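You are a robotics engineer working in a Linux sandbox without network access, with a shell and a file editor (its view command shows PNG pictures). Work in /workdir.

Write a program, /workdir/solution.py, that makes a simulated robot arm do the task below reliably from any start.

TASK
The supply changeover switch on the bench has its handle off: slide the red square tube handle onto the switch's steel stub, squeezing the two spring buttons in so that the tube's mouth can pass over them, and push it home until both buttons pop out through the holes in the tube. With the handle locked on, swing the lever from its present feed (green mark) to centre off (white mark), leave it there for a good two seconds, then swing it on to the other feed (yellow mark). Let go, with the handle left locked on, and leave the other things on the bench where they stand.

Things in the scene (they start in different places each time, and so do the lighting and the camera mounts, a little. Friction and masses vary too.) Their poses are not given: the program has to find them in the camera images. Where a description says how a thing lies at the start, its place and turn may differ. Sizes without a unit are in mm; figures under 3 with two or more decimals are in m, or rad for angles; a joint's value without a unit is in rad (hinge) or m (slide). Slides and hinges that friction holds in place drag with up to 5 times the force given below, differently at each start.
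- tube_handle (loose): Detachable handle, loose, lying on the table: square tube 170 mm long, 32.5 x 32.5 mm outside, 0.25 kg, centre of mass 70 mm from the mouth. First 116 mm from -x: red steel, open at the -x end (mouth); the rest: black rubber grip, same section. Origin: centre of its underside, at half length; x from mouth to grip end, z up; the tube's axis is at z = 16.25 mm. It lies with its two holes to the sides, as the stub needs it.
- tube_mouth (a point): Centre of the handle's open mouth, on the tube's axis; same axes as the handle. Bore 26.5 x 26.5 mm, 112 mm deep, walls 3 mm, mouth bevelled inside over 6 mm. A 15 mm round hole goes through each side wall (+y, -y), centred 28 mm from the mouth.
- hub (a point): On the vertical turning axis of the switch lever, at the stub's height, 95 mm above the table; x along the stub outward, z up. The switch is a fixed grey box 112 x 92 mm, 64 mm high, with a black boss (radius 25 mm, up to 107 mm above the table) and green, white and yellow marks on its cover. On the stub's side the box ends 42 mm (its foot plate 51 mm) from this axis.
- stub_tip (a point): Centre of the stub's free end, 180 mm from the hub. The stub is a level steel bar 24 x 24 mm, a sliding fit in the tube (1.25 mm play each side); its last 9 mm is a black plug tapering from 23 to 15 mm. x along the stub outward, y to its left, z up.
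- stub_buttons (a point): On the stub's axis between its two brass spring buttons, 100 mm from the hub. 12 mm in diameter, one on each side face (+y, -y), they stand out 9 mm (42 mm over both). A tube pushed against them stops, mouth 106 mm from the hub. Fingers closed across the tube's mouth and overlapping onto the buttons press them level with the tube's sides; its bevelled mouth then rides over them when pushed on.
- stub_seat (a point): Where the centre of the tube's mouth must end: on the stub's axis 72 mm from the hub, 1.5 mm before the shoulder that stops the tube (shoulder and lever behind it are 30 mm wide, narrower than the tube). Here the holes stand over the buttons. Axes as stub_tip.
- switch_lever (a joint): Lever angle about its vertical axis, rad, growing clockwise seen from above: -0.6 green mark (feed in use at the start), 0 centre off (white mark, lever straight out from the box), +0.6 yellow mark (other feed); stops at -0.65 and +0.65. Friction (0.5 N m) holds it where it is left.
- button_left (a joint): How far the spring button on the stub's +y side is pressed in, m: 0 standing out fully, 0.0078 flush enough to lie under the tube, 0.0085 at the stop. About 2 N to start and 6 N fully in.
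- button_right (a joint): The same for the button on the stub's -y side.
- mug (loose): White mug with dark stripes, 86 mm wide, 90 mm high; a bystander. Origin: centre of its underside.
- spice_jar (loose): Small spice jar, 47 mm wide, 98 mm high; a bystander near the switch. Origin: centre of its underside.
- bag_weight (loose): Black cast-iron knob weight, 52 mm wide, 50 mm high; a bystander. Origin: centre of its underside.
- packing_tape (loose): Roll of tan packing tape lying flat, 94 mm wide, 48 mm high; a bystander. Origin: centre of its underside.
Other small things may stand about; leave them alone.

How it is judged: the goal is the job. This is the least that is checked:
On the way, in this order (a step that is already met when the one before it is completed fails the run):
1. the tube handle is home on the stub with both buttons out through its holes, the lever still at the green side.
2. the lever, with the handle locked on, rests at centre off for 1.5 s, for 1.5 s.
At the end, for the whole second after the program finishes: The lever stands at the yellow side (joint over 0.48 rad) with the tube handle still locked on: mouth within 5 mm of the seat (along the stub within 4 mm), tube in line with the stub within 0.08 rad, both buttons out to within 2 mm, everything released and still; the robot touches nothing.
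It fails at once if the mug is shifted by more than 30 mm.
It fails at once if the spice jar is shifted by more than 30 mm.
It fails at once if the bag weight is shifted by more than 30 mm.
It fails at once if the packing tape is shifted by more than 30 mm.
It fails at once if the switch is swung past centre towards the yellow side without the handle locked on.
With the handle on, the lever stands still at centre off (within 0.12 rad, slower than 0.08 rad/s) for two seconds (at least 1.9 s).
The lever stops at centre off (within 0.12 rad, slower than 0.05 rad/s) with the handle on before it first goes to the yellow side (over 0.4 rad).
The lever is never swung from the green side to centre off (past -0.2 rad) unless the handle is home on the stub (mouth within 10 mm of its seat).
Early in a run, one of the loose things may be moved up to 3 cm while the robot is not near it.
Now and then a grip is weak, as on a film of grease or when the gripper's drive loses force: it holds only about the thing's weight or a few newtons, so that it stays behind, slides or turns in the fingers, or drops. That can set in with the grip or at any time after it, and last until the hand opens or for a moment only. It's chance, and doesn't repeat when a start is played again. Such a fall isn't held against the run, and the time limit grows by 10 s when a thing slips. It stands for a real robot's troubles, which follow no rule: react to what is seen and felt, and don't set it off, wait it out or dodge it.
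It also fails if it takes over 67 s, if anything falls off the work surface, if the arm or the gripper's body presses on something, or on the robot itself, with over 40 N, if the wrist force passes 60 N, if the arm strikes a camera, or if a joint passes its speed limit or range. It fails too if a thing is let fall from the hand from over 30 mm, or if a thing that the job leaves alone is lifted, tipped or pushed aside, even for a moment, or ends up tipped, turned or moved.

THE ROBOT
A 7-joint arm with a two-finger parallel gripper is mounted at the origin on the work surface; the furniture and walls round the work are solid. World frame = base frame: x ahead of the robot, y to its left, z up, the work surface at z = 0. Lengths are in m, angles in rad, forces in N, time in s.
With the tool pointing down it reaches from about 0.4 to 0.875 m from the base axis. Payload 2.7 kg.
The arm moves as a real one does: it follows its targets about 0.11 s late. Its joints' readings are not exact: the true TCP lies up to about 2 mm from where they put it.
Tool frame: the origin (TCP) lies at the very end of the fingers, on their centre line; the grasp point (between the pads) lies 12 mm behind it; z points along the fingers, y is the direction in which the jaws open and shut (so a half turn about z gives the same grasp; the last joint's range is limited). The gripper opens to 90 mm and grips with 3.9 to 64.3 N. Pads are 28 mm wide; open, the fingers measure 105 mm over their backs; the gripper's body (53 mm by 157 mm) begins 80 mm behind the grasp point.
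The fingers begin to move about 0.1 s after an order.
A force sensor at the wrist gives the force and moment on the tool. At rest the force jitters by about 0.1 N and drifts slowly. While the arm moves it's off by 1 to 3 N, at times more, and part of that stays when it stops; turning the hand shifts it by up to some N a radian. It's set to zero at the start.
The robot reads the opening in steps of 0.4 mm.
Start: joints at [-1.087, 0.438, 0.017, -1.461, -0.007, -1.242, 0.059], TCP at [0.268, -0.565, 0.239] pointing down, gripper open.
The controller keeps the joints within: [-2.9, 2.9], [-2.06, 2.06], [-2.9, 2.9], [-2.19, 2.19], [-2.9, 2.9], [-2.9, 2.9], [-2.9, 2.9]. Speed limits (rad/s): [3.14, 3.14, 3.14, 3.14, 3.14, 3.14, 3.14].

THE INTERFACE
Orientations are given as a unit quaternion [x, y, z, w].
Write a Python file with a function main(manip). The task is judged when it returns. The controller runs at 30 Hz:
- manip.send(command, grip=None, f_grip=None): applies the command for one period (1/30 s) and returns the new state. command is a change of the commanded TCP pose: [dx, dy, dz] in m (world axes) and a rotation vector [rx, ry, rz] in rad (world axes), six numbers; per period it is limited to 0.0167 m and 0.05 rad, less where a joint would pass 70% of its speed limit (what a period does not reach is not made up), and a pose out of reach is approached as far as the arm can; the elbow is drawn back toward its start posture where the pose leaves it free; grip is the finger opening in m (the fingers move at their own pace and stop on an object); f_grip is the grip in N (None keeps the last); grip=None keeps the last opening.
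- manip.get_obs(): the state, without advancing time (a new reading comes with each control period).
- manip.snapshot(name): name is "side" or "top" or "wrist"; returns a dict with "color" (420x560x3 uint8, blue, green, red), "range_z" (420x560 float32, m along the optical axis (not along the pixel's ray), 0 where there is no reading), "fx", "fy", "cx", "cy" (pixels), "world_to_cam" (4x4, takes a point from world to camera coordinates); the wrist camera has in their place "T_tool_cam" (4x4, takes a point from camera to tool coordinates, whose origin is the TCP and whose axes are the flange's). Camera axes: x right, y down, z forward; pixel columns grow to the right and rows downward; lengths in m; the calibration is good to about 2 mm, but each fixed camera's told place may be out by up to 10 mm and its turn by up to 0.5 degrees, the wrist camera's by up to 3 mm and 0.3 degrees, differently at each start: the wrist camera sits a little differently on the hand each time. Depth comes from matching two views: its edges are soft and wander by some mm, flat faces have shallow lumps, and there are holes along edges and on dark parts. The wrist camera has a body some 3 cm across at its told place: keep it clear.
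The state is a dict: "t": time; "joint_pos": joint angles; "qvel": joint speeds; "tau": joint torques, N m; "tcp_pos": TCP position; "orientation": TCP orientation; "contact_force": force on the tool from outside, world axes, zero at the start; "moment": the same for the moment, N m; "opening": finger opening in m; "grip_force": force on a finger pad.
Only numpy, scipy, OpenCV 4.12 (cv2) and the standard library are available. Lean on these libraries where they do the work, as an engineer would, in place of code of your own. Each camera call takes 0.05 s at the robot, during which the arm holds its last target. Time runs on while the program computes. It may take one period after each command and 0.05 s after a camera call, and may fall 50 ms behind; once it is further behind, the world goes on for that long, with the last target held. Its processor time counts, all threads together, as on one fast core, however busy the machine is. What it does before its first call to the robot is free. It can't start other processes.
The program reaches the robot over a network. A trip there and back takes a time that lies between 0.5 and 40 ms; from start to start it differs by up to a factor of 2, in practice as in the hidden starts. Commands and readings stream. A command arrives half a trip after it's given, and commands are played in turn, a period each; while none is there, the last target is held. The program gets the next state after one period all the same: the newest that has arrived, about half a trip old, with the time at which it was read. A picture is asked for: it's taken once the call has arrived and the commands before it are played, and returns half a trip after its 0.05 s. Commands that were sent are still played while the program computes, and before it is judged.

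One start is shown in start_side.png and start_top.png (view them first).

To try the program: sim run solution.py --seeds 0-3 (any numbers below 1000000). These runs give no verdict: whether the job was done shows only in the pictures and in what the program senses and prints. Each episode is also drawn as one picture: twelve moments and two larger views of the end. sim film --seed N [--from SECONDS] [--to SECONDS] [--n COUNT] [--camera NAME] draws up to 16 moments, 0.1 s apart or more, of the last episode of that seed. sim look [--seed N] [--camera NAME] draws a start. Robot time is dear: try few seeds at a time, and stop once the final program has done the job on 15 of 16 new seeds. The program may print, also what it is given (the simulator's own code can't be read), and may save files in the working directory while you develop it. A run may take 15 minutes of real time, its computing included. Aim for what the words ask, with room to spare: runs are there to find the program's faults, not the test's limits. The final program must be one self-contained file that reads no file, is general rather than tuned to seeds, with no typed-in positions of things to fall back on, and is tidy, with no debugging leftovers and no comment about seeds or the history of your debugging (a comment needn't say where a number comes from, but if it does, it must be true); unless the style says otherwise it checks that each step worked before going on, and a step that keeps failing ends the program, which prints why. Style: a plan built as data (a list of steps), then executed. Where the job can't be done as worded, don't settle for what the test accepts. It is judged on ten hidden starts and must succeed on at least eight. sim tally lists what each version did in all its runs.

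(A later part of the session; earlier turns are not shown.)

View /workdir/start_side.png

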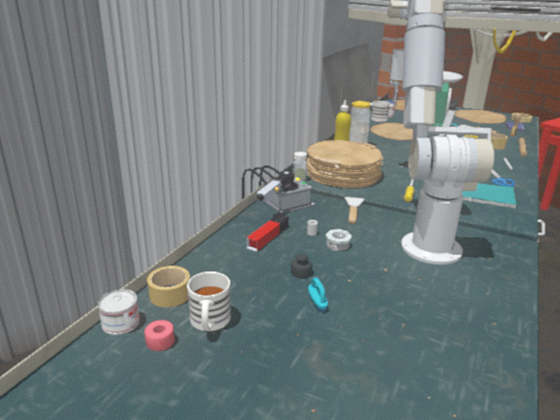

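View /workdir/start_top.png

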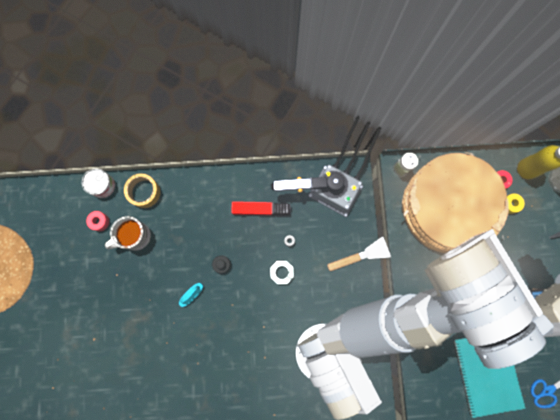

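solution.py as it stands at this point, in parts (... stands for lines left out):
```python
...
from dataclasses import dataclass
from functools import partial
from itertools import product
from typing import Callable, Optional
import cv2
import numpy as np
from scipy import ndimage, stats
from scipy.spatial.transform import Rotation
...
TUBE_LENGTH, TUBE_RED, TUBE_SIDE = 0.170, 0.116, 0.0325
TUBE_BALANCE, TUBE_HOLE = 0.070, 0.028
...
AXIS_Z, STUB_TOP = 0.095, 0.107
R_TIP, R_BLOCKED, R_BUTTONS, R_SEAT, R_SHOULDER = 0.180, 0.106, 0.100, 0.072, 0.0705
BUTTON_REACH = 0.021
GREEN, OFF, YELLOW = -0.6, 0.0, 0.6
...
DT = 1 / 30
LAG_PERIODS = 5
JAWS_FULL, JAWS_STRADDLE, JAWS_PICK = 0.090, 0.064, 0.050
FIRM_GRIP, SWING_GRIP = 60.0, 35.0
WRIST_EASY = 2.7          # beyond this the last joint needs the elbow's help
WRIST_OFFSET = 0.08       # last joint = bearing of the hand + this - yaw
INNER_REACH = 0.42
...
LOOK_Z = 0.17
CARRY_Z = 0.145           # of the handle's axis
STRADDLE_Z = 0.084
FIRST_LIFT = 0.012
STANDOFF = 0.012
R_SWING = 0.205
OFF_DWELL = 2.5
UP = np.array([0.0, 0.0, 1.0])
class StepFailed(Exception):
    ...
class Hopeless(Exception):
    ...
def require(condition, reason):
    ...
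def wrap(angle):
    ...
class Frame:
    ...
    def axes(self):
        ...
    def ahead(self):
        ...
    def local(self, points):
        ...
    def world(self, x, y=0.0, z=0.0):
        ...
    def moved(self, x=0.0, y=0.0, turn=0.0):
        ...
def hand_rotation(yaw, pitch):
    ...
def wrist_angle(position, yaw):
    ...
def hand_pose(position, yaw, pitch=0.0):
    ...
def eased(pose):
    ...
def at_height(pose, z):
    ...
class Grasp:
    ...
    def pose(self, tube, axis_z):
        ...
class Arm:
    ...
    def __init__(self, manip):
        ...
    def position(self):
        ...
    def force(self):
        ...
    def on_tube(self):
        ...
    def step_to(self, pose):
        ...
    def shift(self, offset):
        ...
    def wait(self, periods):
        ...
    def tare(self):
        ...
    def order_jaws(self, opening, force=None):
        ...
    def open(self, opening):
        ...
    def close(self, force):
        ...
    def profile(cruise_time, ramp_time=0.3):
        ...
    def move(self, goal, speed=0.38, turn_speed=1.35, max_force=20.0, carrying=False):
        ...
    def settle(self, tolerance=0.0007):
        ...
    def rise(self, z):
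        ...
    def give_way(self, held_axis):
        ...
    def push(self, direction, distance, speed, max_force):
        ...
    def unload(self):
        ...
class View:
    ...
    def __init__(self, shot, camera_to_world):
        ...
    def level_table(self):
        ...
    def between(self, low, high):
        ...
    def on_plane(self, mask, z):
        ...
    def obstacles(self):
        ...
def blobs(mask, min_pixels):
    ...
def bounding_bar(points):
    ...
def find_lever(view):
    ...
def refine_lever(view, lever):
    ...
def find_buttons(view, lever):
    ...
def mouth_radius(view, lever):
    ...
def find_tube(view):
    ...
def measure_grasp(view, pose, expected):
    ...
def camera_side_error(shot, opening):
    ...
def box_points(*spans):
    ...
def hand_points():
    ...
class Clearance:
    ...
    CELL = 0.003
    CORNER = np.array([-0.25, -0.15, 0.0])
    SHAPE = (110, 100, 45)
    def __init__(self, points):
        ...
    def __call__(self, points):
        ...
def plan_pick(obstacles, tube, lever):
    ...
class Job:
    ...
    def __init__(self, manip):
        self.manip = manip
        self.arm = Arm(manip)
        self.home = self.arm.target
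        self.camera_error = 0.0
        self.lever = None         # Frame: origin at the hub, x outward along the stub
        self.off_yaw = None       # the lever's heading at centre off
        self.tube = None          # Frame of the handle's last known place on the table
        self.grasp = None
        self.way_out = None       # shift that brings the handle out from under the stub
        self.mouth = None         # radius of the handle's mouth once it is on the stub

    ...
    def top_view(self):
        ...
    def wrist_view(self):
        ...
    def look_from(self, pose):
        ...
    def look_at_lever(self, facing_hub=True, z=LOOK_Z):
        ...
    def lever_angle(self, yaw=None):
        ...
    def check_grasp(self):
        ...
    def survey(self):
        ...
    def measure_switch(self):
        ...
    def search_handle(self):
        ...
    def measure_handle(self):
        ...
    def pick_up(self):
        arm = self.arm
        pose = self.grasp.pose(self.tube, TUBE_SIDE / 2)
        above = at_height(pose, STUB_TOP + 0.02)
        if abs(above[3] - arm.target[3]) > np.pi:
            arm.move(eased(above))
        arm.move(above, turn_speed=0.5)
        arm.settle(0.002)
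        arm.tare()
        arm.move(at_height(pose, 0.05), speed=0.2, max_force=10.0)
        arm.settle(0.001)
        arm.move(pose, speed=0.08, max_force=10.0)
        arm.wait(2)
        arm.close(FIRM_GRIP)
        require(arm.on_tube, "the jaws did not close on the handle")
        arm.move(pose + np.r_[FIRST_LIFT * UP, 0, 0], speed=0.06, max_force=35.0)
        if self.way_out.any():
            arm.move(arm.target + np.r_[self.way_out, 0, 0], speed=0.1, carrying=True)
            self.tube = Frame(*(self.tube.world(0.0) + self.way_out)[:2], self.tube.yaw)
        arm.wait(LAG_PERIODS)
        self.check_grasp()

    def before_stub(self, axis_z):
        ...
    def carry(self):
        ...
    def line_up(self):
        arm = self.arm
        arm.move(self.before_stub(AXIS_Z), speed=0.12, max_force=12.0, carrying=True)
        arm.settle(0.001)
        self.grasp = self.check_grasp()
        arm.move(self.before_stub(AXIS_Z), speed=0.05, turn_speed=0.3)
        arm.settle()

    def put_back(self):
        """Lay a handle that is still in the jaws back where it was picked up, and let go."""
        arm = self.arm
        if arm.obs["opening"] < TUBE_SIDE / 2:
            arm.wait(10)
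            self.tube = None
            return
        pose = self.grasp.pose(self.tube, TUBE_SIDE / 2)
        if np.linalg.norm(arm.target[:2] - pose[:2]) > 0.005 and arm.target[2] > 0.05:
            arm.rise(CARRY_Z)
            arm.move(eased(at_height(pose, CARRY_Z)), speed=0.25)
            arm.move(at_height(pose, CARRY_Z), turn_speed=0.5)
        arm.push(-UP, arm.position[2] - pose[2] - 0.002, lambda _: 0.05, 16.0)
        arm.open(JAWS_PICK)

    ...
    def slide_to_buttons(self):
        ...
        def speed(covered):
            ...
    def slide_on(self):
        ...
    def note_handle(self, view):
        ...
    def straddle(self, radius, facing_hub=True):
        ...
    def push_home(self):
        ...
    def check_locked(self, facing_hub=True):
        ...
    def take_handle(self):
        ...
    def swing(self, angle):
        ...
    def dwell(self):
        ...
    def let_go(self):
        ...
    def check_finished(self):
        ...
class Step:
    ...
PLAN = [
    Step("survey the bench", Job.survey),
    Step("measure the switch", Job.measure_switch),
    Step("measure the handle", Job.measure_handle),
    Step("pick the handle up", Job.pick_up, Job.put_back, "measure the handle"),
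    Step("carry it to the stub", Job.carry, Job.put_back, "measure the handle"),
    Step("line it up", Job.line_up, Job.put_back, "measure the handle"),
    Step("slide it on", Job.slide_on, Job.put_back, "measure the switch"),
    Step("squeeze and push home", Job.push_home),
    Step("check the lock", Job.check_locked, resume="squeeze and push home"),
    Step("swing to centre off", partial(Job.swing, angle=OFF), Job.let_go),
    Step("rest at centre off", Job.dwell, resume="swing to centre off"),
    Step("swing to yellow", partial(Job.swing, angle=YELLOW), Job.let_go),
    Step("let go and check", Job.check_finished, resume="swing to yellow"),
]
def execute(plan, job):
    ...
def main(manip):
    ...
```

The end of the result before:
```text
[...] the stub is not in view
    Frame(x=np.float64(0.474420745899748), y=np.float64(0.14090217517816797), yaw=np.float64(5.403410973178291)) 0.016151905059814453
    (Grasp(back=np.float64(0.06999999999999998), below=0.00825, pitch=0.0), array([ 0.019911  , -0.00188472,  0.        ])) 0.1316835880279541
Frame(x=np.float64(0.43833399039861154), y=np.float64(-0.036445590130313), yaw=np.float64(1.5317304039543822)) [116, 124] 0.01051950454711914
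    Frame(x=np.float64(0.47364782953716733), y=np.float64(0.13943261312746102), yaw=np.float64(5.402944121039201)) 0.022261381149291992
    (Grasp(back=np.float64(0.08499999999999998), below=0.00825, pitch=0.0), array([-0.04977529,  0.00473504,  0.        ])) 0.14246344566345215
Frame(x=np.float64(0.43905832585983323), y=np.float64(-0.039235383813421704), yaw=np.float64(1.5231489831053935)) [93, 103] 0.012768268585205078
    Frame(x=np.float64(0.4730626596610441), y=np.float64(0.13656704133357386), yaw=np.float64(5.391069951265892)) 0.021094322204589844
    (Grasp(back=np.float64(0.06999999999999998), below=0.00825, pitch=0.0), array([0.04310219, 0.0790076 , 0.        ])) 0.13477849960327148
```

```bash
cd /workdir; python3 - <<'E'
s=open('solution.py').read()
s=s.replace('''        arm.settle(0.001)
        arm.move(pose, speed=0.08, max_force=10.0)
''','''        arm.settle(0.001)
        planned, self.tube = self.tube, find_tube(self.wrist_view())
        along, across, _ = planned.local(self.tube.world(-self.grasp.back))
        require(abs(along + self.grasp.back) < 0.006 and abs(across) < 0.004
                and abs(wrap(self.tube.yaw - planned.yaw)) < 0.08, "the handle has been moved")
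        arm.move(pose, speed=0.08, max_force=10.0)
''')
s=s.replace('''            self.tube = None
            return
''','''            self.tube = None
            return
        if arm.obs["opening"] > JAWS_PICK - 0.003:
            return
''')
open('solution.py','w').write(s)
E
cat > go.sh <<'E'
cat solution.py devtail.py > dev.py; sim run dev.py --seeds $1
E
sh go.sh 0
```

```text
seed 0: ran (41.13 s, 0.2 s of it while the program computed)
  peaks (forces smoothed over 0.04 s; joint_speed as a share of its limit): {'wrist_N': 25.41, 'joint_speed': 0.42}
  printed:
      0.0 s  survey the bench
                . camera_side_error 0.0005
                . find_lever 0.4436 -0.0399 1.522
                . find_tube 0.4740 0.1552 5.336
      0.0 s  measure the switch
                . refine_lever 0.4409 -0.0372 1.526
      2.7 s  measure the handle
                . find_tube 0.4752 0.1406 5.390
                . plan_pick 0.0700 -0.0037 0.000[ 0.04  -0.004  0.   ]
      4.0 s  pick the handle up
                . find_tube 0.4753 0.1421 5.394
                . measure_grasp 0.0686 -0.0047 0.000
      8.7 s  carry it to the stub
                . measure_grasp 0.0681 -0.0053 0.001
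     10.7 s  line it up
                . measure_grasp 0.0682 -0.0049 0.004
     13.2 s  slide it on
                . mouth_radius 0.1062
                . refine_lever 0.4402 -0.0369 1.526
                . mouth_radius 0.1074
     17.8 s  squeeze and push home
     24.8 s  check the lock
                . refine_lever 0.4396 -0.0368 1.524
                . refine_lever 0.4396 -0.0368 1.524
                . mouth_radius 0.0734
     26.2 s  swing to centre off
     32.9 s  rest at centre off
     35.6 s  swing to yellow
     37.6 s  let go and check
                . refine_lever 0.4378 -0.0394 0.323
                . refine_lever 0.4378 -0.0395 0.325
                . mouth_radius 0.073
    Done: handle locked on, lever at +0.60 rad.
    max|q| [1.087 0.624 0.327 2.13  0.093 1.242 2.093] d/r_214288843.pkl
seed 0 drawn, picture: /workdir/pics/film_5_0.png
1 run
```

View /workdir/pics/film_5_0.png

```bash
cd /workdir; cat > show.py <<'E'
import sys,pickle,glob,cv2,numpy as np,os
f=sys.argv[1] if len(sys.argv)>1 and sys.argv[1]!='-' else max(glob.glob('d/r_*'),key=os.path.getmtime)
L,S=pickle.load(open(f,'rb'))
I=[]
for n,s,o,*_ in S:
    i=s['color'].copy();cv2.putText(i,f"{len(I)} t={o['t']:.1f}",(5,410),0,.8,(0,0,255),2);I.append(i)
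I=I[1:]
while len(I)%4:I.append(I[0]*0)
cv2.imwrite('m.png',cv2.resize(np.vstack([np.hstack(I[k:k+4]) for k in range(0,len(I),4)]),None,fx=.85,fy=.85,interpolation=cv2.INTER_AREA))
if len(sys.argv)>2:
  for o,c,t in L[::int(sys.argv[4]) if len(sys.argv)>4 else 3]:
    if float(sys.argv[2])<o['t']<float(sys.argv[3]): print(f"{o['t']:.2f}",(o['tcp_pos']*1000).round(1),((t[:3]-o['tcp_pos'])*1000).round(1),o['contact_force'].round(1),o['moment'].round(2),round(o['opening']*1000,1),round(o['grip_force']))
E
python3 show.py - 13 38 4
```

View /workdir/m.png

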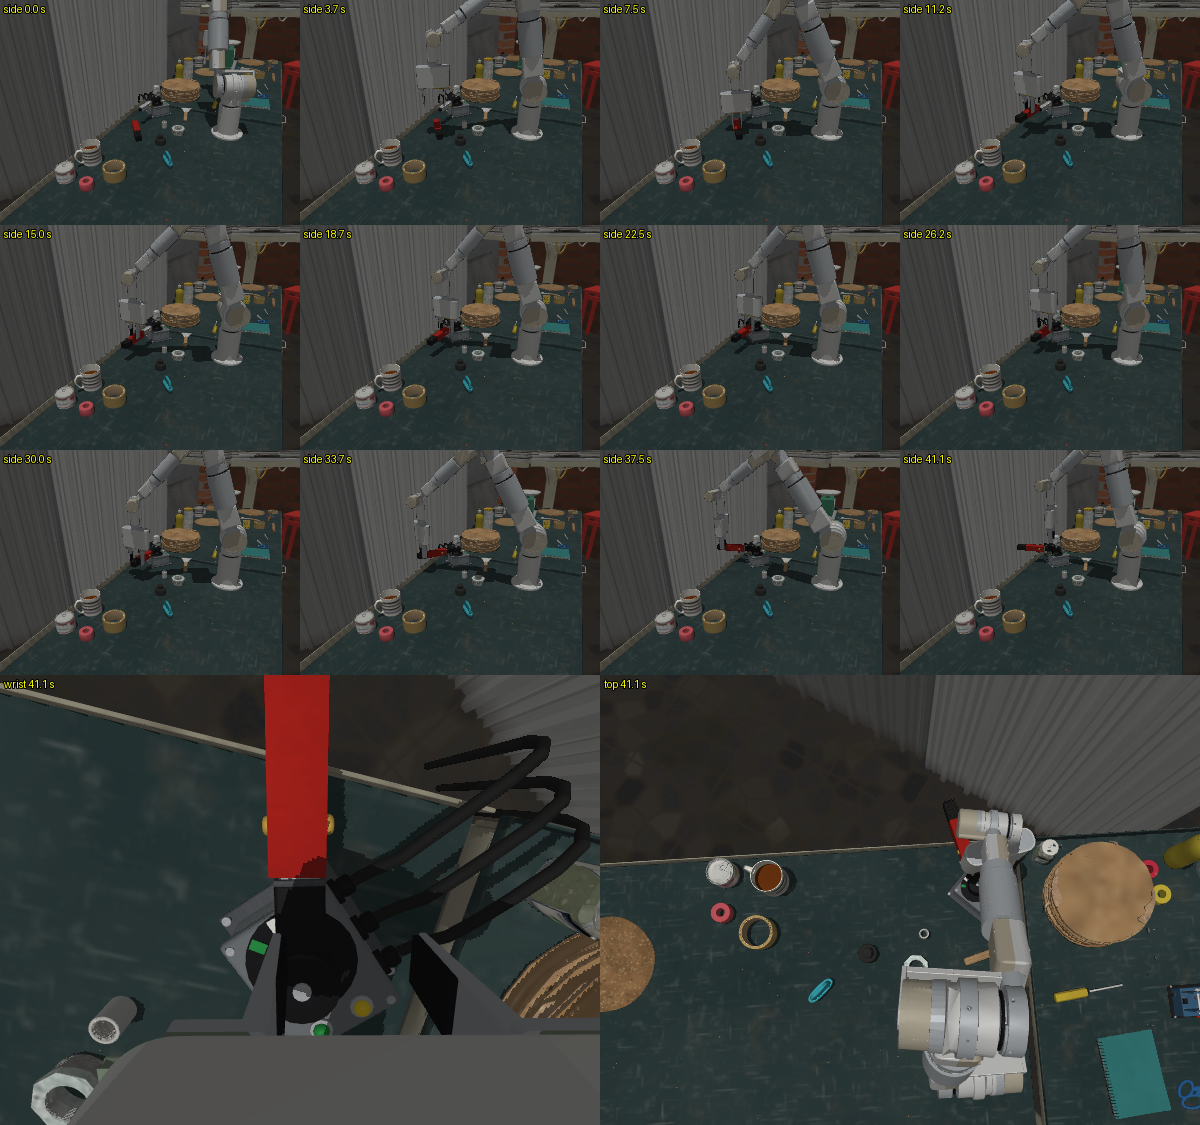

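```text
13.03 [452.9 222.8 101.4] [-0.3 -0.1 -1.5] [ 0.4 -0.1 -1.9] [-0.   -0.01  0.01] 32.0 60
13.17 [452.7 222.8 100.7] [-0.1 -0.1 -0.8] [ 0.3  0.1 -1.6] [ 0.01 -0.04  0.  ] 32.0 60
13.30 [452.6 223.   99.1] [-0.1 -0.2  0.8] [ 0.8 -0.5 -2.5] [-0.03 -0.04 -0.02] 32.0 60
13.43 [451.9 222.4  98.1] [ 0.6 -1.6  1.8] [-0.4  0.4 -1.5] [ 0.02 -0.   -0.  ] 32.0 60
13.57 [451.5 219.9  97. ] [ 0.9 -1.7  2.9] [-0.2  0.4 -2.3] [-0.   -0.02  0.01] 32.0 60
13.70 [451.1 217.2  96.1] [ 1.1 -1.6  3.8] [ 0.3 -0.1 -2.1] [ 0.   -0.01 -0.01] 32.0 60
13.83 [450.7 214.5  95.2] [ 1.4 -1.5  4.7] [-0.3 -0.4 -2. ] [ 0.02 -0.02 -0.01] 32.0 60
13.97 [450.5 211.9  95.1] [ 1.5 -1.6  4.8] [-0.5  0.  -1.5] [ 0.01 -0.01 -0.  ] 32.0 60
14.10 [450.7 209.7  96.3] [ 1.2 -2.   3.6] [-0.1  0.4 -1.3] [ 0.01 -0.01  0.  ] 32.0 60
14.23 [450.8 207.4  97.1] [ 1.  -2.3  2.8] [-0.   0.1 -2.1] [ 0.01 -0.01  0.  ] 32.0 60
14.37 [450.7 205.1  97.4] [ 1.  -2.6  2.4] [-0.   0.1 -2. ] [ 0.   -0.02 -0.01] 32.0 60
14.50 [450.5 202.7  97.5] [ 1.  -2.8  2.4] [ 0.4  0.4 -1.8] [ 0.   -0.02 -0.  ] 32.0 60
14.63 [450.4 200.2  97.5] [ 1.  -3.   2.4] [ 0.2 -0.4 -2.3] [-0.   -0.02 -0.  ] 32.0 60
14.77 [450.3 198.   97.6] [ 1.  -3.4  2.3] [ 0.3  1.1 -0.1] [0.09 0.   0.  ] 32.0 60
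14.90 [450.5 193.9  98. ] [ 0.5 -6.3  1.9] [-0.4  0.3  0.4] [-0.06 -0.03 -0.01] 32.0 60
15.03 [450.3 185.4  97.9] [ 0.4 -5.5  2. ] [0.  0.3 1.1] [-0.06 -0.03  0.01] 32.0 60
15.17 [450.1 176.8  97.9] [ 0.2 -4.4  2.1] [-0.5  1.4  1.2] [-0.04 -0.02  0.  ] 32.0 60
15.30 [449.8 169.3  98. ] [ 0.2 -4.3  2.1] [-0.1  0.8  1.3] [ 0.01 -0.04  0.02] 32.0 60
15.43 [449.4 162.   98. ] [ 0.2 -4.5  2.1] [0.6 0.7 1.6] [ 0.02 -0.05  0.  ] 32.0 60
15.57 [449.  154.5  98.1] [ 0.3 -4.6  2.2] [0.7 0.3 1.8] [ 0.05 -0.07  0.01] 32.0 60
15.70 [448.5 147.7  98.1] [ 0.6 -1.7  2.3] [0.4 0.4 1.5] [ 0.03 -0.05  0.  ] 32.0 60
15.83 [448.4 144.9  98.1] [ 0.6 -1.5  2.3] [0.6 1.  1. ] [ 0.05 -0.04  0.  ] 32.0 60
15.97 [448.2 142.7  98.1] [ 0.7 -1.6  2.4] [0.3 1.  0.4] [ 0.07 -0.06 -0.  ] 32.0 60
16.10 [448.1 140.2  98.1] [ 0.7 -1.6  2.4] [0.7 0.6 0.4] [ 0.05 -0.05  0.01] 32.0 60
16.23 [447.9 137.7  98.1] [ 0.7 -1.8  2.4] [ 0.2  2.5 -0.1] [ 0.56 -0.02  0.  ] 32.0 60
16.37 [448.1 137.4  98.3] [ 0.5 -3.4  2.2] [-0.5  8.5  0. ] [ 1.83  0.14 -0.08] 32.0 60
16.50 [448.1 137.3  98.5] [ 0.4 -4.   2. ] [-0.7 11.4 -0.3] [ 2.4   0.19 -0.11] 32.0 60
16.63 [448.1 137.3  98.5] [ 0.4 -3.5  2. ] [-0.8 11.8 -0.3] [ 2.52  0.22 -0.11] 32.0 60
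16.77 [448.1 137.3  98.5] [ 0.4 -2.2  2. ] [-0.9 11.8 -0.4] [ 2.51  0.22 -0.11] 32.0 60
16.90 [448.2 137.3  98.5] [ 0.4 -1.   2. ] [ 0.8 11.7 -0.6] [ 2.45 -0.07 -0.01] 32.0 60
17.03 [448.3 137.3  98.5] [0.2 0.2 2. ] [ 0.9 10.8 -0.4] [ 2.32 -0.17  0.05] 32.0 60
17.17 [448.4 137.3  98.6] [0.1 1.3 1.9] [ 1.7 10.5 -0.6] [ 2.26 -0.34  0.12] 32.0 60
17.36 [448.5 137.3  98.6] [0.  1.9 1.9] [ 2.1  9.9 -1. ] [ 2.17 -0.47  0.18] 32.0 60
17.49 [448.5 136.8  98.6] [0.  2.4 2. ] [ 1.5  1.8 -0.6] [ 0.13 -0.11  0.01] 35.4 0
17.62 [448.8 136.   98.6] [-0.2  3.2  1.9] [ 0.5  0.1 -0.3] [-0.01 -0.04  0.  ] 49.9 0
17.76 [448.9 135.7  98.7] [-0.3  3.4  1.8] [-0.2  0.  -0.4] [-0.02  0.01  0.  ] 62.5 0
17.96 [447.9 136.9  98.7] [0.6 1.8 1.7] [-0.1  0.7  0.4] [-0.   -0.01  0.02] 64.0 0
18.09 [447.8 137.3  98.6] [ 0.2 -7.8 -0.4] [-0.4  0.6  0.4] [ 0.07  0.   -0.  ] 64.0 0
18.23 [447.1 127.4  95.5] [  0.1 -15.7  -1.6] [-0.5 -1.1 -0.1] [ 0.04 -0.03  0.  ] 64.0 0
18.36 [445.9 108.4  90.5] [  0.3 -15.1  -1. ] [0.4 0.1 1.9] [-0.   -0.01 -0.  ] 64.0 0
18.49 [445.4  87.9  86.8] [ -0.  -11.4  -1.3] [ 0.  -0.3 -0.2] [-0.02 -0.02 -0.  ] 64.0 0
18.62 [444.7  73.8  83.6] [ 0.4 -3.3  0.4] [-0.5  0.5 -1.1] [-0.06 -0.    0.  ] 64.0 0
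18.76 [444.6  70.6  82.3] [ 0.5 -0.2  1.7] [ 0.1 -0.   0.1] [-0.01 -0.01  0.  ] 64.0 0
18.89 [444.5  70.7  82.1] [ 0.5 -0.4  1.9] [ 0.3  0.1 -0. ] [-0.   -0.01  0.02] 64.0 0
19.02 [444.6  70.7  82.1] [ 0.5 -0.4  1.9] [ 0.2 -0.1 -0.2] [-0.01 -0.    0.  ] 64.0 0
19.16 [444.6  69.9  82.1] [0.5 0.5 1.9] [-0.1 -0.1  0.1] [-0.  0. -0.] 64.0 0
19.29 [444.6  69.7  82.2] [0.5 0.7 1.8] [ 0.1 -0.  -0.1] [0.01 0.   0.  ] 64.0 0
19.43 [445.   69.9  83.2] [0.1 0.5 0.8] [ 0.2  0.2 -0.4] [ 0.01 -0.    0.01] 64.0 0
19.56 [445.6  70.1  84.9] [-0.5  0.3 -0.9] [ 0.5 -0.1  0. ] [-0.   -0.02 -0.  ] 64.0 0
19.69 [445.9  70.2  85.6] [-0.8  0.2 -1.6] [ 0.3  0.1 -0.1] [ 0.01 -0.   -0.  ] 63.2 0
19.82 [446.   70.2  85.8] [-0.9  0.1 -1.8] [0.1 0.1 0. ] [ 0.01  0.   -0.  ] 49.9 0
19.96 [445.3  70.2  85.8] [-0.2  0.2 -1.8] [-0.8  1.5 -0.6] [ 0.3   0.15 -0.03] 34.3 4
20.09 [445.3  70.2  85.9] [-0.3  0.2 -1.9] [-0.   1.5 -0.9] [ 0.33  0.06 -0.03] 32.0 60
20.23 [445.4  70.2  85.9] [-0.4 -2.6 -1.9] [-0.   1.5 -1.2] [ 0.31  0.01 -0.08] 32.0 60
20.36 [445.3  69.8  85.9] [-0.5 -6.  -1.9] [ 0.   7.9 -4.8] [ 1.56 -0.02 -0.04] 32.0 60
20.49 [444.9  67.6  85.9] [-0.3 -6.9 -2.1] [-0.2  6.3 -3.9] [ 1.26 -0.01  0.  ] 32.0 60
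20.62 [444.8  65.   85.9] [-0.3 -7.5 -2.2] [ 0.5  6.4 -3.4] [ 1.37 -0.02  0.01] 32.0 60
20.76 [444.6  62.1  85.9] [-0.2 -7.6 -2.2] [-0.2  5.5 -3.6] [ 1.23 -0.04 -0.  ] 32.0 60
20.89 [444.4  59.1  85.9] [-0.2 -7.9 -2.3] [ 0.6  9.  -3. ] [ 2.1 -0.1 -0. ] 32.0 60
21.02 [444.1  56.3  85.9] [-0.  -7.9 -2.3] [ 0.1  2.5 -1.4] [ 0.55 -0.07  0.01] 32.0 60
21.16 [443.6  50.4  85.9] [ 0.3 -5.6 -2.3] [ 0.9  2.2 -0.7] [ 0.78 -0.12  0.  ] 32.0 60
21.29 [443.8  45.3  85.9] [-0.  -4.3 -2.3] [0.1 3.2 0.3] [ 0.94 -0.02  0.01] 32.0 60
21.43 [443.8  40.5  85.9] [-0.3 -3.1 -2.3] [0.1 2.3 1.6] [0.93 0.03 0.01] 32.0 60
21.56 [443.9  36.5  85.9] [-0.5 -1.5 -2.3] [-0.3  3.   1.7] [1.17 0.   0.03] 32.0 60
21.69 [444.2  35.   85.9] [-0.8 -1.8 -2.3] [-0.2  4.8  3. ] [ 1.64  0.04 -0.01] 32.0 60
21.82 [444.2  34.9  85.9] [-0.9 -3.2 -2.3] [ 0.1 12.6  2.1] [ 3.22  0.11 -0.16] 32.0 60
21.96 [444.2  34.8  85.9] [-0.9 -4.3 -2.3] [-0.1 16.2  2.1] [ 3.85  0.14 -0.16] 32.0 60
22.09 [444.2  34.8  85.9] [-1.  -5.3 -2.3] [-0.4 18.8  2.1] [ 4.37  0.17 -0.16] 32.0 60
22.23 [444.2  34.8  85.9] [-1.  -6.  -2.3] [-0.5 21.1  1.8] [ 4.81  0.17 -0.17] 32.0 60
22.36 [444.2  34.8  85.9] [-1.  -6.7 -2.3] [-0.6 23.3  1.9] [ 5.17  0.19 -0.15] 32.0 60
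22.49 [444.2  34.7  85.9] [-1.  -7.2 -2.3] [-0.5 24.7  1.7] [ 5.47  0.19 -0.16] 32.0 60
22.62 [444.2  34.7  85.9] [-1.  -7.1 -2.3] [-0.4 25.5  1.7] [ 5.64  0.2  -0.16] 32.0 60
22.76 [444.2  34.7  85.9] [-1.  -5.5 -2.3] [-0.8 25.6  1.8] [ 5.64  0.2  -0.15] 32.0 60
22.89 [444.2  34.7  85.9] [-0.9 -3.9 -2.3] [-0.3 25.6  1.7] [ 5.58  0.19 -0.06] 32.0 60
23.02 [444.2  34.7  85.9] [-0.8 -2.3 -2.3] [-0.2 22.5  1.2] [ 4.98  0.06 -0.02] 32.0 60
23.16 [444.2  34.9  85.9] [-0.7 -0.9 -2.3] [ 0.8 13.3  0.6] [ 3.1  -0.18  0.06] 32.0 60
23.29 [444.2  34.9  85.9] [-0.7  0.7 -2.3] [ 1.2  8.9 -1.3] [ 2.22 -0.23  0.09] 32.0 60
23.43 [444.1  35.   85.9] [-0.6  2.2 -2.3] [ 1.1  4.2 -3.5] [ 1.32 -0.17  0.1 ] 32.0 60
23.56 [444.1  35.1  86. ] [-0.5  3.7 -2.5] [ 1.2 -2.4 -7. ] [ 0.04 -0.15 -0.02] 32.0 60
23.69 [443.9  36.6  86. ] [-0.2  3.4 -2.7] [-0.6 -3.8 -4.9] [-0.12 -0.04 -0.01] 32.0 60
23.82 [443.8  37.7  86. ] [-0.1  2.4 -3. ] [ 1.3 -7.6 -6.5] [-0.97 -0.16 -0.12] 32.0 60
23.96 [443.8  37.7  86. ] [-0.1  1.8 -3.6] [ 1.2 -7.7 -6.9] [-0.97 -0.16 -0.13] 32.0 60
24.09 [443.8  37.7  86. ] [-0.1  1.1 -4.1] [-0.1 -7.2 -3.4] [-0.86  0.06 -0.11] 32.0 60
24.23 [443.9  37.7  86. ] [-0.2  0.5 -4.3] [-0.4 -6.4 -0.7] [-0.67  0.21 -0.15] 32.0 60
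24.36 [444.   37.7  85.9] [-0.3 -0.1 -4.2] [-0.7 -6.3 -1. ] [-0.65  0.2  -0.16] 32.0 60
24.49 [444.1  37.9  86. ] [-0.4 -0.4 -4.3] [-0.4 -0.4 -0.3] [0.   0.05 0.01] 33.1 0
24.62 [444.6  37.9  86. ] [-0.9 -0.4 -4.3] [ 0.5 -0.4  0.4] [-0.04 -0.01 -0.  ] 46.1 0
24.76 [444.5  37.9  85.3] [-0.8 -0.4 -3.6] [-0.3  0.1 -0.2] [0.02 0.01 0.  ] 61.0 0
24.89 [444.2  37.9  84.5] [-0.5 -0.3 -2. ] [ 0.2  0.1 -0.2] [-0.    0.01  0.01] 64.0 0
25.02 [441.8  37.9  85.3] [ 1.9 -0.4 11.6] [ 0.5 -0.6 -2.4] [-0.   -0.01  0.01] 64.0 0
25.16 [439.2  38.7 103. ] [ 4.5 -1.2 19.4] [-0.3 -1.6  0.2] [-0.   -0.01  0.  ] 64.0 0
25.29 [441.9  38.3 124.3] [ 1.8 -0.8  7.6] [ 0.5 -0.3  0.9] [ 0.   -0.02 -0.01] 64.0 0
25.43 [442.6  38.1 130.9] [0.4 2.3 1.3] [ 0.3 -0.5 -0.4] [-0.04 -0.03 -0.01] 64.0 0
25.56 [441.7  46.8 133.4] [-4.8 20.3  0.2] [ 0.9 -1.1 -1. ] [-0.11 -0.03 -0.  ] 64.0 0
25.69 [437.8  79.8 137.7] [-10.5  29.2  -1.8] [-2.7 -0.4  0.7] [-0.01 -0.02 -0.01] 64.0 0
25.82 [429.9 116.2 139.8] [-7.  11.9 -2.8] [-0.7  1.1  0.2] [ 0.16  0.01 -0.01] 64.0 0
25.96 [426.7 127.4 140.2] [-4.   1.6 -3.2] [0.2 0.2 0.6] [ 0.04 -0.02  0.  ] 64.0 0
26.09 [424.7 128.  139.4] [-2.1  1.1 -2.4] [ 0.2 -0.4  0.4] [0.   0.   0.01] 64.0 0
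26.23 [423.2 128.7 138.5] [-0.5  0.3 -1.5] [-0.1 -0.2  0.1] [-0.01 -0.01 -0.02] 64.0 0
26.43 [422.2 129.4 137.9] [ 0.5 -0.4 -0.9] [ 0.3 -0.4 -0.3] [-0.01 -0.01  0.  ] 64.0 0
26.56 [421.9 130.5 137.8] [ 1.1 -0.9 -0.8] [ 0.4 -0.  -0.1] [-0.01  0.   -0.02] 64.0 0
26.69 [422.  133.5 137.5] [ 2.2 -2.2 -0.5] [-0.2  1.  -0. ] [0.01 0.   0.  ] 64.0 0
26.82 [423.1 136.  137. ] [ 2.6 -2.5  0. ] [-2.  -0.5 -0.5] [-0.   -0.01 -0.  ] 64.0 0
26.96 [424.1 138.1 136.5] [ 3.2 -2.4  0.5] [-0.4 -0.8  0.8] [0.01 0.   0.01] 64.0 0
27.09 [425.1 140.2 136.1] [ 3.6 -2.3  0.9] [ 1.3 -0.3 -0.7] [ 0.01 -0.    0.  ] 64.0 0
27.23 [426.1 142.2 135.7] [ 4.1 -2.1  1.3] [-0.2 -0.3  0.1] [ 0.02  0.   -0.  ] 64.0 0
27.36 [427.1 144.2 135.4] [ 4.7 -1.8  1.6] [-1.   0.6 -0.7] [ 0.01  0.01 -0.  ] 64.0 0
27.49 [427.9 146.2 135.2] [ 5.4 -1.6  1.8] [-0.6  0.9  1.4] [ 0.02  0.01 -0.  ] 64.0 0
27.62 [428.7 148.1 135. ] [ 6.1 -1.3  2. ] [-0.9 -0.1  1.2] [-0.  0.  0.] 64.0 0
27.76 [429.5 150.  134.9] [ 6.9 -1.   2.1] [-1.   0.8  1. ] [0.   0.02 0.  ] 64.0 0
27.89 [430.3 151.9 134.9] [ 7.6 -0.7  2.1] [-0.1 -1.1 -0.3] [ 0.    0.01 -0.01] 64.0 0
28.02 [432.2 154.3 135.6] [ 7.2 -0.8  1.4] [0.1 0.2 0.7] [-0.    0.01 -0.  ] 64.0 0
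28.16 [433.9 156.6 136.3] [ 7.  -0.9  0.7] [ 0.2 -0.5 -0.7] [-0.    0.03  0.01] 64.0 0
28.29 [435.6 158.9 137. ] [ 6.9 -0.9  0. ] [-1.8 -0.3  0. ] [ 0.    0.02 -0.  ] 64.0 0
28.43 [437.3 161.1 137.8] [ 6.7 -1.  -0.8] [-2.5 -1.4  1.2] [-0.01  0.02 -0.  ] 64.0 0
28.56 [439.  163.4 138.4] [ 6.5 -1.  -1.4] [-1.5 -1.7 -0.8] [-0.02  0.02  0.01] 64.0 0
28.69 [440.5 165.6 138.3] [ 6.5 -1.  -1.3] [-0.5 -0.8  0.2] [-0.01  0.02  0.01] 64.0 0
28.82 [442.  167.8 138.3] [ 6.5 -1.2 -1.3] [-1.1 -3.  -0.7] [-0.01  0.02  0.01] 64.0 0
28.96 [443.1 169.7 138.3] [ 6.1 -1.9 -1.3] [-0.4  0.1  0.8] [-0.    0.01  0.03] 64.0 0
29.09 [444.  170.7 138.3] [ 5.3 -2.8 -1.3] [ 0.  -1.4  0.2] [-0.04  0.03  0.01] 64.0 0
29.23 [445.9 170.4 137.8] [ 3.4 -2.5 -4.3] [-0.6 -1.9  0.4] [ 0.   -0.    0.01] 64.0 0
29.36 [449.6 169.8 130.5] [ -0.3  -1.8 -12.8] [-1.  -1.6  1.5] [-0.02  0.01  0.01] 64.0 0
29.49 [451.1 170.8 112.8] [ -1.8  -2.8 -14.2] [-1.1  0.2 -0.1] [-0.02  0.03  0.02] 64.0 0
29.62 [449.6 170.9  94.1] [-0.3 -2.9 -8.6] [-1.5  0.4 -2.2] [-0.01  0.03  0.01] 64.0 0
29.76 [448.6 169.7  85.3] [ 0.7 -1.8 -1.3] [-0.8 -0.1  0.1] [-0.01  0.01 -0.  ] 64.0 0
29.89 [448.9 168.7  84.7] [ 0.4 -0.7 -0.7] [-0.2 -0.8 -0. ] [-0.01  0.01  0.02] 64.0 0
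30.02 [447.9 168.4  84.3] [ 1.4 -0.4 -0.3] [-0.8 -0.7  0.2] [-0.01  0.    0.03] 64.0 0
30.16 [446.8 167.5  83.2] [2.5 0.4 0.8] [-0.5 -0.8  0.3] [-0.02  0.01  0.01] 64.0 0
30.29 [447.3 167.4  83. ] [2.  0.6 1. ] [-0.2 -0.6 -0.1] [-0.02  0.02  0.01] 64.0 0
30.43 [449.9 168.4  84.2] [-0.6 -0.4 -0.2] [-0.2 -1.  -0.4] [-0.03  0.01  0.  ] 64.0 0
30.56 [450.8 168.8  84.6] [-1.5 -0.9 -0.6] [-0.7 -1.2  0.1] [-0.02  0.02  0.02] 64.0 0
30.69 [451.1 168.9  84.7] [-1.8 -1.  -0.7] [-0.6 -1.1  0.1] [-0.01  0.02 -0.01] 53.7 0
30.82 [451.2 169.   84.8] [-1.9 -1.1 -0.8] [-0.4 -1.   0.1] [-0.02  0.02  0.01] 38.1 0
30.96 [451.1 169.1  84.7] [-1.8 -1.2 -0.7] [-2.3 -1.4  1.5] [-0.07  0.35 -0.05] 32.4 35
31.09 [451.1 169.1  84.7] [-1.7 -1.1 -0.7] [-2.7 -1.3  1.6] [-0.07  0.47 -0.07] 32.4 35
31.23 [451.4 169.   84.6] [ 0.4 -1.2 -0.6] [-6.6 -1.8  5.7] [-0.36  1.35 -0.22] 32.4 35
31.36 [455.6 168.8  84.6] [ 4.6 -1.6 -0.4] [-7.6 -1.4  4.1] [-0.26  1.34 -0.2 ] 32.4 35
31.49 [465.6 167.8  84.6] [ 7.3 -2.3 -0.3] [-8.7 -1.6  5. ] [-0.23  1.38 -0.22] 32.4 35
31.62 [478.6 165.7  84.6] [ 7.7 -2.9 -0.2] [-7.7 -1.3  4.8] [-0.3   1.41 -0.23] 32.4 35
31.76 [491.5 163.8  84.7] [ 8.  -4.5 -0.1] [-7.7 -0.6  4.2] [-0.39  1.44 -0.18] 32.4 35
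31.89 [503.5 160.5  84.5] [ 8.8 -5.7  0.2] [-8.8 -3.3  3.2] [-0.77  1.56 -0.1 ] 32.4 35
32.02 [516.1 156.1  84.6] [ 8.8 -6.6  0.2] [-8.7 -2.9  4. ] [-0.72  1.56 -0.06] 32.4 35
32.16 [528.6 150.7  84.6] [ 8.5 -7.5  0.2] [-8.  -2.4  3.8] [-0.63  1.55  0.01] 32.4 35
32.29 [540.7 144.5  84.6] [ 8.  -8.3  0.3] [-6.5 -2.9  0.9] [-0.55  1.52  0.09] 32.4 35
32.42 [551.9 137.9  84.7] [ 6.1 -8.   0.2] [-7.9 -3.   3.2] [-0.45  1.5   0.09] 32.4 35
32.56 [559.4 132.8  84.7] [ 2.7 -6.1  0.3] [-7.3 -1.3  2.7] [-0.31  1.5   0.01] 32.4 35
32.69 [562.2 130.9  84.7] [ 0.5 -4.7  0.3] [-6.8 -0.6  2. ] [-0.17  1.39  0.02] 32.4 35
32.83 [562.8 130.3  84.9] [-0.2 -4.1  0.1] [-5.   1.2  0.4] [0.33 1.   0.05] 32.4 35
32.96 [563.7 128.9  85.1] [-1.  -2.7 -0.1] [-3.9  3.7 -2. ] [ 0.99  0.69 -0.12] 32.4 35
33.09 [564.  127.5  85.1] [-1.3 -1.3 -0.1] [-4.6  3.9 -1.3] [ 0.96  0.79 -0.22] 32.4 35
33.23 [564.1 127.4  85. ] [-1.4 -1.2 -0. ] [-5.2  2.4  1.1] [ 0.6   1.   -0.14] 32.4 35
33.36 [564.2 127.4  84.9] [-1.5 -1.1  0.1] [-5.6  1.4  3.1] [ 0.37  1.05 -0.08] 32.4 35
33.49 [564.3 127.3  84.9] [-1.7 -1.1  0.1] [-5.9  1.7  4.6] [ 0.3   1.07 -0.04] 32.4 35
33.62 [564.5 127.2  84.8] [-1.8 -1.   0.2] [-6.3  1.6  5.2] [ 0.24  1.21 -0.13] 32.4 35
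33.76 [564.6 127.1  84.7] [-1.9 -0.9  0.3] [-6.7  1.1  6.1] [ 0.17  1.33 -0.16] 32.4 35
33.89 [564.7 127.   84.7] [-2.1 -0.8  0.3] [-6.9  0.8  7.1] [ 0.14  1.41 -0.19] 32.4 35
34.02 [564.9 126.9  84.6] [-2.2 -0.7  0.4] [-7.2  0.7  7.7] [ 0.11  1.43 -0.2 ] 32.4 35
34.16 [565.  126.9  84.6] [-2.3 -0.7  0.4] [-7.2  0.6  8.6] [ 0.06  1.49 -0.2 ] 32.4 35
34.29 [565.1 126.8  84.5] [-2.5 -0.6  0.5] [-7.3  0.6  9. ] [ 0.03  1.52 -0.19] 32.4 35
34.42 [565.2 126.8  84.5] [-2.6 -0.5  0.5] [-7.2  0.4  9.6] [-0.    1.54 -0.21] 32.4 35
34.56 [565.4 126.7  84.5] [-2.7 -0.5  0.5] [-7.6  0.5 10.2] [-0.03  1.59 -0.19] 32.4 35
34.69 [565.5 126.7  84.4] [-2.8 -0.4  0.6] [-7.4  0.3 11.1] [-0.06  1.61 -0.2 ] 32.4 35
34.83 [565.6 126.6  84.4] [-2.9 -0.4  0.6] [-7.4  0.4 11.6] [-0.1   1.62 -0.19] 32.4 35
34.96 [565.7 126.5  84.4] [-3.  -0.3  0.6] [-7.4 -0.1 12.1] [-0.12  1.67 -0.2 ] 32.4 35
35.09 [565.8 126.5  84.3] [-3.1 -0.3  0.7] [-7.2  0.  12.5] [-0.12  1.67 -0.19] 32.4 35
35.23 [565.9 126.5  84.3] [-3.2 -0.2  0.7] [-7.4  0.1 13. ] [-0.17  1.7  -0.19] 32.4 35
35.36 [566.  126.4  84.3] [-3.3 -0.2  0.7] [-7.5  0.  13.6] [-0.19  1.71 -0.2 ] 32.4 35
35.49 [566.  126.4  84.2] [-3.4 -0.2  0.8] [-7.5 -0.2 13.8] [-0.22  1.74 -0.2 ] 32.4 35
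35.62 [566.1 126.3  84.2] [-3.5 -0.1  0.8] [-7.5 -0.2 14.5] [-0.23  1.78 -0.19] 32.4 35
35.76 [566.2 126.3  84.2] [-3.3 -0.3  1.4] [-7.4  0.1 14.6] [-0.22  1.77 -0.2 ] 32.4 35
35.89 [566.4 126.1  84.3] [-0.7 -2.3  2.1] [-5.6  2.9 10.8] [ 0.47  1.23 -0.18] 32.4 35
36.02 [569.4 124.3  85.9] [ 3.9 -6.8  0.9] [-5.9  0.6 -2.2] [0.5  0.84 0.12] 32.4 35
36.16 [577.1 119.1  86.3] [  5.8 -10.4   0.5] [-7.4 -0.6 -3. ] [0.04 0.91 0.42] 32.4 35
36.29 [587.1 109.8  86.4] [  4.9 -10.8   0.4] [-5.5 -0.3 -3.9] [0.22 0.74 0.45] 32.4 35
36.42 [596.9  99.4  86.5] [  3.7 -10.8   0.1] [-5.8  1.3 -4.3] [0.38 0.62 0.4 ] 32.4 35
36.56 [605.5  88.9  86.5] [  2.9 -11.1   0. ] [-3.5  0.2 -3.5] [0.38 0.58 0.46] 32.4 35
36.69 [613.4  77.9  86.6] [  2.2 -11.4  -0.1] [-3.6  1.2 -5. ] [0.39 0.5  0.52] 32.4 35
36.83 [620.6  66.4  86.6] [  1.4 -11.7  -0.2] [-3.6  0.9 -3.2] [0.38 0.44 0.6 ] 32.4 35
36.96 [627.   54.5  86.6] [  0.6 -11.8  -0.2] [-2.7  1.3 -3. ] [0.36 0.33 0.66] 32.4 35
37.09 [632.5  42.4  86.8] [ -0.9 -10.   -0.4] [-0.5  0.6 -3.8] [ 0.46 -0.08  0.69] 32.4 35
37.23 [636.   33.1  87.1] [-2.7 -5.5 -0.8] [ 0.5  1.6 -3.7] [ 0.72 -0.42  0.48] 32.4 35
37.36 [636.7  28.4  87.5] [-3.2 -1.5 -1.3] [ 1.2  4.1 -1.6] [ 0.93 -0.41  0.27] 32.4 35
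37.49 [636.3  25.9  87.4] [-2.8  1.  -1.2] [-0.6  4.1 -1.4] [ 1.04 -0.14  0.07] 32.4 35
37.62 [636.4  26.   86.9] [-2.9  1.  -0.7] [-2.6  2.3 -2. ] [ 0.66  0.22 -0.09] 32.0 60
37.76 [637.   25.6  86.6] [-3.6  1.4 -0.4] [-0.8 -0.6  0.4] [-0.    0.01  0.  ] 35.4 0
37.89 [635.6  25.6  85.4] [-2.2  1.4  0.8] [-0.7 -0.5  0.5] [-0.01  0.02  0.01] 49.9 0
```

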